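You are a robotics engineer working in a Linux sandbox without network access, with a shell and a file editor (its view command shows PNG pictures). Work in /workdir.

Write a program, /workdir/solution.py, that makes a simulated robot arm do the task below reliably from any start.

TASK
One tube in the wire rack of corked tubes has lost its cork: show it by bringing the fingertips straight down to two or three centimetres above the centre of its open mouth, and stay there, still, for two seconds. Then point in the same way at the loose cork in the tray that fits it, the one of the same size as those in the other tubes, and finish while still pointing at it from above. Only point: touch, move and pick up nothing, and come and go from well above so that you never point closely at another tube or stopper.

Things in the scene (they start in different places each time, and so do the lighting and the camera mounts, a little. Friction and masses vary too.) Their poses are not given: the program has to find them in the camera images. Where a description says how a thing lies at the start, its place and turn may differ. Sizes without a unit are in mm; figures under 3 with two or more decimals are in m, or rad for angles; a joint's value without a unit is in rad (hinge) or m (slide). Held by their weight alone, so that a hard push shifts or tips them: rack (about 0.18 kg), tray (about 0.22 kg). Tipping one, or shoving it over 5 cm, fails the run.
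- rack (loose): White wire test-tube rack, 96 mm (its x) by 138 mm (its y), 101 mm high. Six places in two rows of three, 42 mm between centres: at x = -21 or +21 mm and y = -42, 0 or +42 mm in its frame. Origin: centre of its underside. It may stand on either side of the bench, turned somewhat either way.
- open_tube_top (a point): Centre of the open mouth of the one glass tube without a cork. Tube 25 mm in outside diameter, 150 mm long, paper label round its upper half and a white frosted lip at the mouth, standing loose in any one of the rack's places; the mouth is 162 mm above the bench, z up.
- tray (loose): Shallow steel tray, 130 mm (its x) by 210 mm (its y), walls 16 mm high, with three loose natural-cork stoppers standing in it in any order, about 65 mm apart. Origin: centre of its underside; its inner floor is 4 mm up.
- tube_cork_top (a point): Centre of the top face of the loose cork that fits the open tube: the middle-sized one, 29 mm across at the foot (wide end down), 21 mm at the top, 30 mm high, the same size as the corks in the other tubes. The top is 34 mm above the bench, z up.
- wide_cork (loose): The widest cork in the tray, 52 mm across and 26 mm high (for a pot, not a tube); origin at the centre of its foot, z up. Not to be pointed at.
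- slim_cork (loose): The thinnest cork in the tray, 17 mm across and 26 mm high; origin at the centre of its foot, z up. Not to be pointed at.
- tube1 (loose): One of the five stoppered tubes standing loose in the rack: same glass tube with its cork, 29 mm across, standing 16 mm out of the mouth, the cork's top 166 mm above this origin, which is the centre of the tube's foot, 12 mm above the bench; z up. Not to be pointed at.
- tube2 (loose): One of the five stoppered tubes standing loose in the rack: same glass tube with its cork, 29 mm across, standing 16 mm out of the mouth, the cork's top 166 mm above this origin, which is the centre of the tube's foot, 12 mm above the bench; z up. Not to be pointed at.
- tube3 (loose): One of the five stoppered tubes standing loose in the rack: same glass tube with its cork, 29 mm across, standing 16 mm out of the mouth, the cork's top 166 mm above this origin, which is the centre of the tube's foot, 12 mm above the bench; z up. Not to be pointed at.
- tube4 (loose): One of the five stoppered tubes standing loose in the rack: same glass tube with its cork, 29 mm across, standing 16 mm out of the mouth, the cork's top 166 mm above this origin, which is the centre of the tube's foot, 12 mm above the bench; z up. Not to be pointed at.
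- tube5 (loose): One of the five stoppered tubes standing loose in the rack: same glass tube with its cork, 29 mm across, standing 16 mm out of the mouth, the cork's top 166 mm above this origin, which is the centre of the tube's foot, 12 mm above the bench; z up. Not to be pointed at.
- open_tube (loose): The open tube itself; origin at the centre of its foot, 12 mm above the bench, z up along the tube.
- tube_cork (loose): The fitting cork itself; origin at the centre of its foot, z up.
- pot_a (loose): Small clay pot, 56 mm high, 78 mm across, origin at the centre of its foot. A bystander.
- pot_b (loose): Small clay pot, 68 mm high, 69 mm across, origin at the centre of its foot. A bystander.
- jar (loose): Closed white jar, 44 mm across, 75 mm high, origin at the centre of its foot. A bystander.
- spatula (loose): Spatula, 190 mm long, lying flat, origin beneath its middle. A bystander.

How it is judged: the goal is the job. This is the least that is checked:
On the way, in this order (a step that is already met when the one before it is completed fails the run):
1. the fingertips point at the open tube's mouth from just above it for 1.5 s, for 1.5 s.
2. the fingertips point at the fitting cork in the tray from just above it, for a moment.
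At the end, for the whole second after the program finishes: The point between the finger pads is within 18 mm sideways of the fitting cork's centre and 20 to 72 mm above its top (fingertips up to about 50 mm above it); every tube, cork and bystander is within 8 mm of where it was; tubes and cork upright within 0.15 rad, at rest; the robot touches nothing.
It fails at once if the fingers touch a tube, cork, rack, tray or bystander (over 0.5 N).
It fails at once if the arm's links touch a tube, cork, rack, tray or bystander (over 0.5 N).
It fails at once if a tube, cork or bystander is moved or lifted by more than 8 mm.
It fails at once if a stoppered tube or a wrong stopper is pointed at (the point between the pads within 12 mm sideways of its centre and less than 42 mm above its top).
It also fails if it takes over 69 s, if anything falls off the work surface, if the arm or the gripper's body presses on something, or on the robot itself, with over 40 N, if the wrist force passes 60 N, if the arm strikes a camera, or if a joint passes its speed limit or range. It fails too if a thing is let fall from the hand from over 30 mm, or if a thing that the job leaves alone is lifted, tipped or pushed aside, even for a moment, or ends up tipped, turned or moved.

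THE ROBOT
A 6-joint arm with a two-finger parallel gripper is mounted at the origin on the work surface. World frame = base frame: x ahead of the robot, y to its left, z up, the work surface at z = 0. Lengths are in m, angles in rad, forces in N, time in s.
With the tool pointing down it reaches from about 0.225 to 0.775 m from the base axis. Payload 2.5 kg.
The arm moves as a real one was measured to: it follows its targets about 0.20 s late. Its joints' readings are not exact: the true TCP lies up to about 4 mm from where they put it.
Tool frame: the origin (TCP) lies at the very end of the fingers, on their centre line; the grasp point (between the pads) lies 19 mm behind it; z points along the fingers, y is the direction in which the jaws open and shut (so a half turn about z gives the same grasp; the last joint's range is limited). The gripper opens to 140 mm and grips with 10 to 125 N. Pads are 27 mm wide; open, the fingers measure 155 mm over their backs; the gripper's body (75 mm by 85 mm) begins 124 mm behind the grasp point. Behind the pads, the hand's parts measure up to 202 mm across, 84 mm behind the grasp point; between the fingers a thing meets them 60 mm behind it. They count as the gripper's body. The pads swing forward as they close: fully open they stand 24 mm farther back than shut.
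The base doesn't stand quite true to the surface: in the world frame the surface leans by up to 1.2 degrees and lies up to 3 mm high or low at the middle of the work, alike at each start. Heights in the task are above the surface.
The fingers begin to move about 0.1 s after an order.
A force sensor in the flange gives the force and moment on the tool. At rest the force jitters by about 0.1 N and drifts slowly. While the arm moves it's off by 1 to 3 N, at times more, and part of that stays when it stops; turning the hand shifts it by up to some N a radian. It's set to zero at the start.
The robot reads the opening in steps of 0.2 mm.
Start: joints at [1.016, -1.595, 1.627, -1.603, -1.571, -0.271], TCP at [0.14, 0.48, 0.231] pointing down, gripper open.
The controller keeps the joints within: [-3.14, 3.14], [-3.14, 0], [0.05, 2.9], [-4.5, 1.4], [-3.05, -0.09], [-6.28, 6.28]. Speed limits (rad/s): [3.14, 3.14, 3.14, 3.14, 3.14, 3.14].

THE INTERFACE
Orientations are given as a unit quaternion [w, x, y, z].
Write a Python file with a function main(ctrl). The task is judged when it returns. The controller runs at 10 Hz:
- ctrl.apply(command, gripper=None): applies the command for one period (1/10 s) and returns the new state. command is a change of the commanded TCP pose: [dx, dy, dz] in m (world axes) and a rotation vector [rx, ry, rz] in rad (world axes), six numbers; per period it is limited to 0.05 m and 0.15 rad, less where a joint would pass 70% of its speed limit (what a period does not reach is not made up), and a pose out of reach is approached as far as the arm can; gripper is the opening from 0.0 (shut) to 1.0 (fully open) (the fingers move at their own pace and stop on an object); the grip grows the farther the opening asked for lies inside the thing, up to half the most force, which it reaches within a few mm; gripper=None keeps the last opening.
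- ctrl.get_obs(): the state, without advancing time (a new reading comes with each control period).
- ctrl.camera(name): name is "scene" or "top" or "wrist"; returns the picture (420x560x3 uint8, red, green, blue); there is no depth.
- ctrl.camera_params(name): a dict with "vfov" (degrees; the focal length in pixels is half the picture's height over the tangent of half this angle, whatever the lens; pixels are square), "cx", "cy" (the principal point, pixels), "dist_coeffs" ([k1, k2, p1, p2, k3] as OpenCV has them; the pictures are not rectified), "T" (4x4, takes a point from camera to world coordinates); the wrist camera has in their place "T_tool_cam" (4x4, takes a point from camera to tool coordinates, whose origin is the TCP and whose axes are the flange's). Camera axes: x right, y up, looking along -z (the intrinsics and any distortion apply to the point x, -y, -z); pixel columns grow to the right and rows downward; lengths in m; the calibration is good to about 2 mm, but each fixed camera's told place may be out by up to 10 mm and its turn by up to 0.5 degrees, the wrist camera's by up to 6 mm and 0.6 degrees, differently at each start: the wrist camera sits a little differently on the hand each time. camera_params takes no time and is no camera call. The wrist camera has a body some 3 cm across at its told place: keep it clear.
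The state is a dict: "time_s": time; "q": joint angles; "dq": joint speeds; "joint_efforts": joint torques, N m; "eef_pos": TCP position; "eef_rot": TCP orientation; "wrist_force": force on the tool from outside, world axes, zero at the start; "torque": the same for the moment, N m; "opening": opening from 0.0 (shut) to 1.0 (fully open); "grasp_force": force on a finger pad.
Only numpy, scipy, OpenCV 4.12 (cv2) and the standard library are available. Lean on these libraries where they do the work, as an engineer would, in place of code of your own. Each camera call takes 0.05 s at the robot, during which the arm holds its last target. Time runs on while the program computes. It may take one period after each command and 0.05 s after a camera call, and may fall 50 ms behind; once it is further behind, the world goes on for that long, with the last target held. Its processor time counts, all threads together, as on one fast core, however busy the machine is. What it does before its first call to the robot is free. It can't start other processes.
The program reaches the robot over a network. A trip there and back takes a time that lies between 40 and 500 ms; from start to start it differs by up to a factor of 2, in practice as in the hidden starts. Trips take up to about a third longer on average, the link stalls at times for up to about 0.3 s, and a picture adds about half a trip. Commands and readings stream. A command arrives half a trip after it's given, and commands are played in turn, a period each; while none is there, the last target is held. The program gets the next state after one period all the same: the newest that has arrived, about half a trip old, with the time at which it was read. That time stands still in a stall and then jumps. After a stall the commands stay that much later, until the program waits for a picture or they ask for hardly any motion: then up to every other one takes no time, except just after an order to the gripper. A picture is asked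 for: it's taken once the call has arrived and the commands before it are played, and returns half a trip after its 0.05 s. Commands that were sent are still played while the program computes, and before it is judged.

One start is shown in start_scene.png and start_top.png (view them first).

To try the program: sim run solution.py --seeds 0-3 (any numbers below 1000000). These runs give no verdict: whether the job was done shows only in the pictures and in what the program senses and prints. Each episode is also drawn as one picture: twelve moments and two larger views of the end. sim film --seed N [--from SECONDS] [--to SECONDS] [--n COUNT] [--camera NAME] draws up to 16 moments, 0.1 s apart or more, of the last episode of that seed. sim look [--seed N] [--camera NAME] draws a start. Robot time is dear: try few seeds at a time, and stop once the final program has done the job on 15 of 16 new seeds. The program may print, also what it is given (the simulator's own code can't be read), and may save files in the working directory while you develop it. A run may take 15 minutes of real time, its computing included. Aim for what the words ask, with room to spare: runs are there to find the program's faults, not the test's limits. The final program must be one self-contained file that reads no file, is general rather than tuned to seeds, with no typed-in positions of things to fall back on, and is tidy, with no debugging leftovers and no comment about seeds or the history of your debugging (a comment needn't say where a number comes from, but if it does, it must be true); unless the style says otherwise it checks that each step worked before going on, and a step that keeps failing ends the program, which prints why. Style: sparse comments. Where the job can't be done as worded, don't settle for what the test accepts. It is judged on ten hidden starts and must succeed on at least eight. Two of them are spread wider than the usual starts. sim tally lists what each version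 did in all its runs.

View /workdir/start_scene.png

View /workdir/start_top.png

```bash
cd /workdir; ls -la; sim --help; sim run --help; sim look --help; python3 -V; nproc
```

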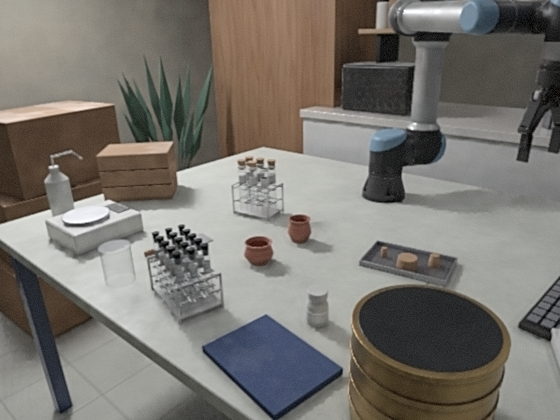

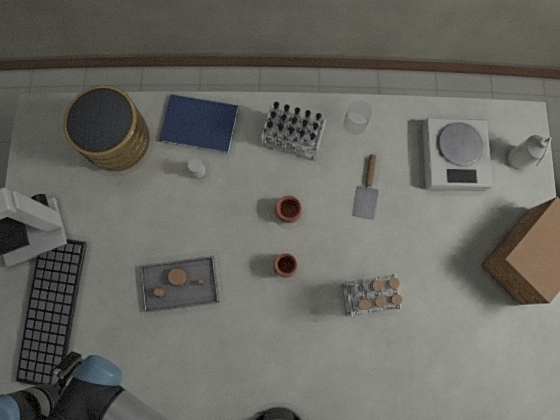

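```text
total 668
drwxr-xr-x  3 agent agent   4096 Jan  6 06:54 .
drwxr-xr-x 23 root  root    4096 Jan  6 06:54 ..
drwxr-xr-x  2 agent agent   4096 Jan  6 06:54 pics
-rw-r--r--  1 agent agent 342079 Jan  1  1970 start_scene.png
-rw-r--r--  1 agent agent 324548 Jan  1  1970 start_top.png
usage: sim [-h] {run,look,film,tally} ...

positional arguments:
  {run,look,film,tally}

options:
  -h, --help            show this help message and exit
usage: sim run [-h] [--seeds SEEDS] [--film] program

positional arguments:
  program

options:
  -h, --help     show this help message and exit
  --seeds SEEDS
  --film
usage: sim look [-h] [--seed SEED] [--camera CAMERA]

options:
  -h, --help       show this help message and exit
  --seed SEED
  --camera CAMERA
Python 3.13.15
4
```

```bash
cd /workdir; for s in 1 2 3 4 5 6; do sim look --seed $s --camera top; done; sim look --seed 1 --camera wrist;  sim look --seed 1 --camera scene; ls pics
```

```text
picture: /workdir/pics/look_1.png
picture: /workdir/pics/look_2.png
picture: /workdir/pics/look_3.png
picture: /workdir/pics/look_4.png
picture: /workdir/pics/look_5.png
picture: /workdir/pics/look_6.png
picture: /workdir/pics/look_7.png
picture: /workdir/pics/look_8.png
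look_1.png
look_2.png
look_3.png
look_4.png
look_5.png
look_6.png
look_7.png
look_8.png
```

```bash
cd /workdir; python3 -c "
import cv2,numpy as np
I=[cv2.imread(f'pics/look_{i}.png') for i in range(1,9)]
print([i.shape for i in I])
I=[cv2.resize(i,(560,420)) for i in I]+[np.zeros((420,560,3),np.uint8)]
cv2.imwrite('m.png',np.vstack([np.hstack(I[k:k+3]) for k in (0,3,6)]))"
```

View /workdir/m.png

```text
[(420, 560, 3), (420, 560, 3), (420, 560, 3), (420, 560, 3), (420, 560, 3), (420, 560, 3), (420, 560, 3), (420, 560, 3)]
```

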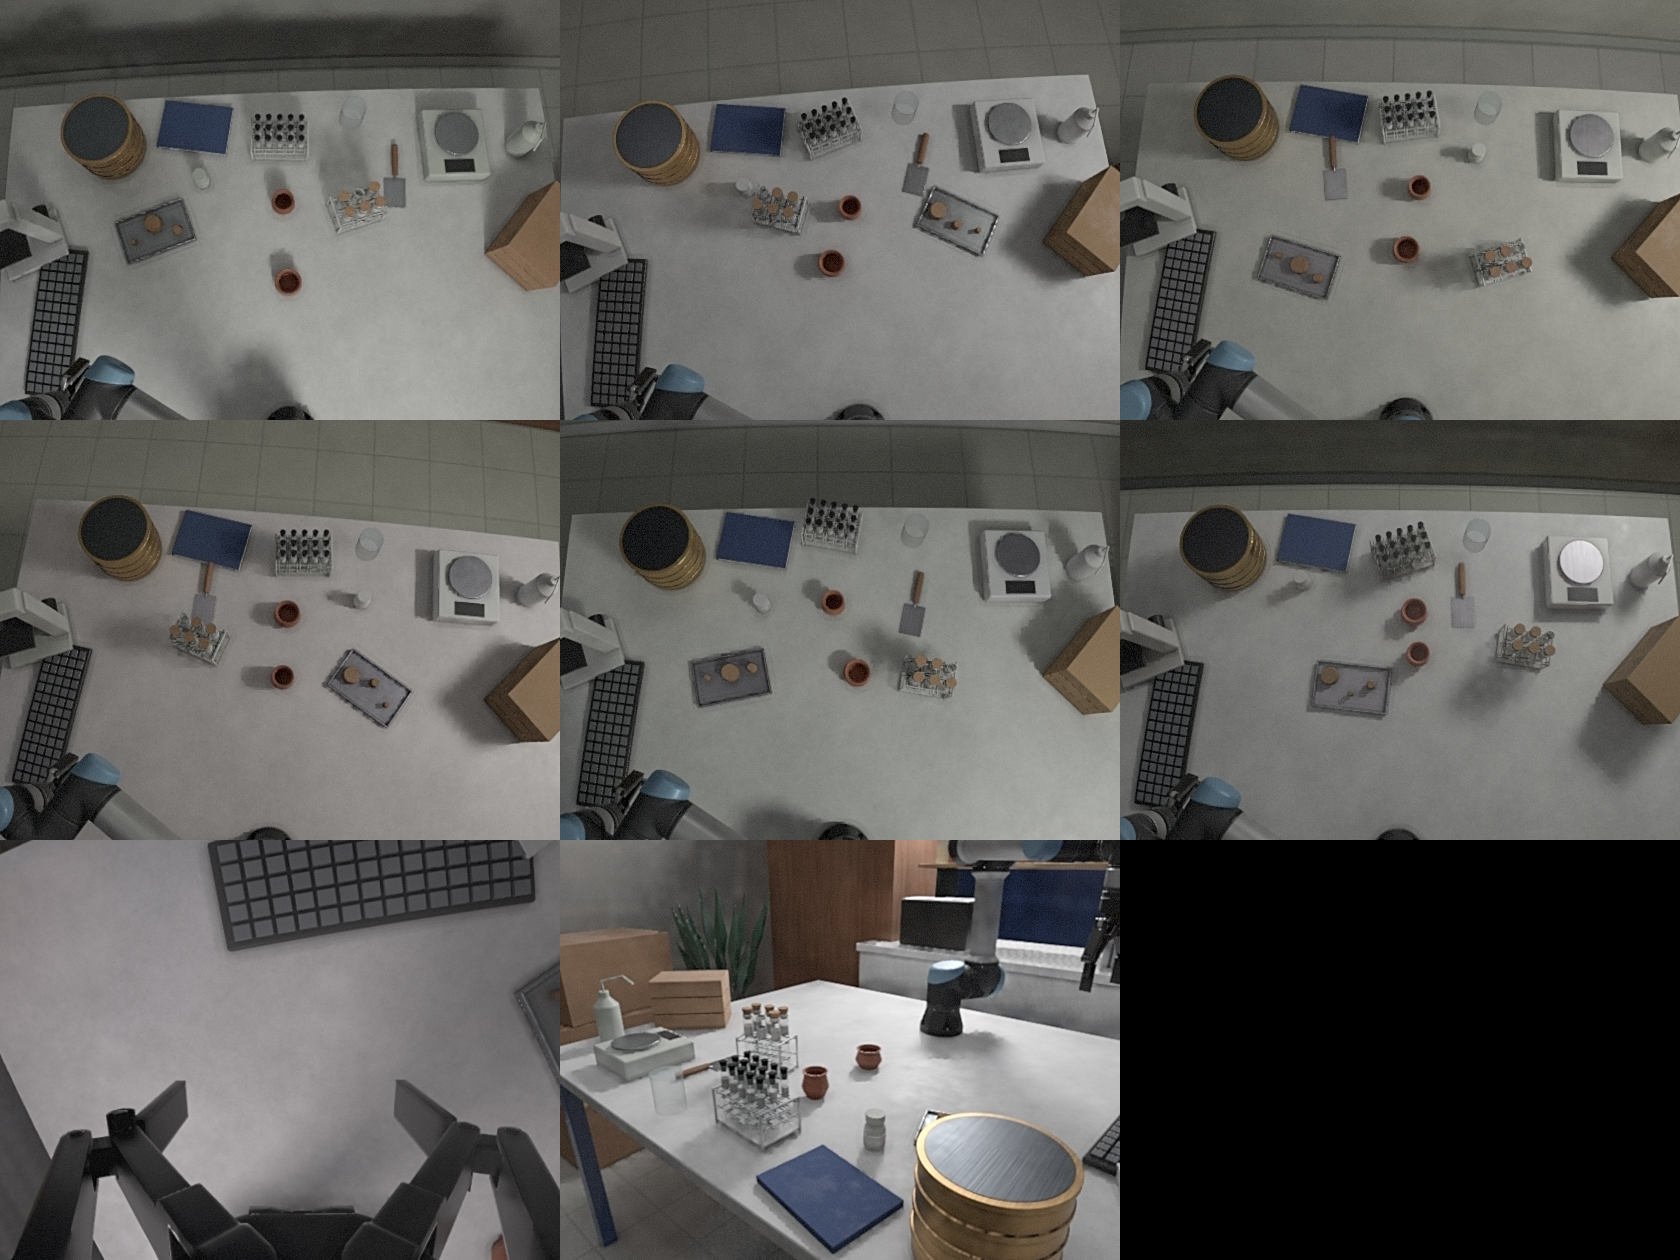

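```bash
cd /workdir; mkdir -p d; cat > probe.py <<'E'
import numpy as np, pickle, time
def main(ctrl):
    np.set_printoptions(precision=4,suppress=True)
    o=ctrl.get_obs(); print(o)
    D={}
    for n in ('top','scene','wrist'):
        p=ctrl.camera_params(n); print(n,p)
        D[n]=(p,ctrl.camera(n))
    for i in range(15): o=ctrl.apply([0]*6,0.0); print(o['time_s'],o['opening'],o['eef_pos'])
    D['w2']=ctrl.camera('wrist')
    pickle.dump(D,open('d/p_%d.pkl'%(time.time()*1000),'wb'))
E
sim run probe.py --seeds 1; ls d pics
```

```text
seed 1: ran (4.02 s)
  peaks (forces smoothed over 0.04 s; joint_speed as a share of its limit): {'wrist_N': 0.3, 'joint_speed': 0.0}
  printed:
    {'time_s': 0.0, 'q': array([ 1.0157, -1.5945,  1.6272, -1.6035, -1.5708, -0.2713]), 'dq': array([-0.0002,  0.0002, -0.0003, -0.0001,  0.0011,  0.0002]), 'joint_efforts': array([  0.0626, -22.6195, -23.7036,  -2.6368,   0.0064,   0.0038]), 'eef_pos': array([0.14  , 0.48  , 0.2312]), 'eef_rot': array([-0. ,  0.8,  0.6,  0. ]), 'wrist_force': array([0., 0., 0.]), 'torque': array([0.008 , 0.0053, 0.003 ]), 'grasp_force': 0.0, 'opening': 1.0006857142857142}
    top {'vfov': 43.986175332887385, 'cx': 278.2945611398695, 'cy': 212.679320958418, 'dist_coeffs': array([-0.1616,  0.    ,  0.    ,  0.    ,  0.    ]), 'T': array([[-0.0377,  0.9778, -0.2061,  0.3   ],
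           [-0.9993, -0.0382,  0.0016,  0.0271],
           [-0.0063,  0.2061,  0.9785,  1.4701],
           [ 0.    ,  0.    ,  0.    ,  1.    ]])}
    scene {'vfov': 51.427702600817646, 'cx': 281.8690673090316, 'cy': 210.51634957611404, 'dist_coeffs': array([-0.0333,  0.    ,  0.    ,  0.    ,  0.    ]), 'T': array([[-0.6344, -0.2895,  0.7168,  1.3341],
           [ 0.773 , -0.2405,  0.5871,  0.6427],
           [ 0.0024,  0.9265,  0.3763,  0.4933],
           [ 0.    ,  0.    ,  0.    ,  1.    ]])}
    wrist {'vfov': 67.895013931416, 'cx': 282.67804436598897, 'cy': 214.54628784115351, 'dist_coeffs': array([-0.0571,  0.    ,  0.    ,  0.    ,  0.    ]), 'T_tool_cam': array([[-0.0002,  0.977 ,  0.2135,  0.0699],
           [ 1.    , -0.    ,  0.0013, -0.0078],
           [ 0.0012,  0.2135, -0.977 , -0.2239],
           [ 0.    ,  0.    ,  0.    ,  1.    ]])}
    0.9 1.0006857142857142 [0.14   0.48   0.2312]
    0.9833 1.0006857142857142 [0.14   0.48   0.2312]
    1.1 0.9438285714285714 [0.14   0.48   0.2312]
    1.1833 0.796 [0.14   0.48   0.2312]
    1.3 0.58705 [0.14   0.48   0.2312]
    1.3667 0.4690714285714286 [0.14   0.48   0.2312]
    1.4667 0.28997142857142855 [0.14   0.48   0.2312]
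    1.6 0.05117142857142857 [0.14   0.48   0.2312]
    1.7 0.0 [0.14   0.48   0.2312]
    1.8 0.0 [0.14   0.48   0.2312]
    1.8917 0.0 [0.14   0.48   0.2312]
    2.0 0.0 [0.14   0.48   0.2312]
    2.0917 0.0 [0.14   0.48   0.2312]
    2.1917 0.0 [0.14   0.48   0.2312]
    2.3 0.0 [0.14   0.48   0.2312]
seed 1 drawn, picture: /workdir/pics/film_1_1.png
1 run
d:
p_1799218514408.pkl

pics:
film_1_1.png
look_1.png
look_2.png
look_3.png
look_4.png
look_5.png
look_6.png
look_7.png
look_8.png
```

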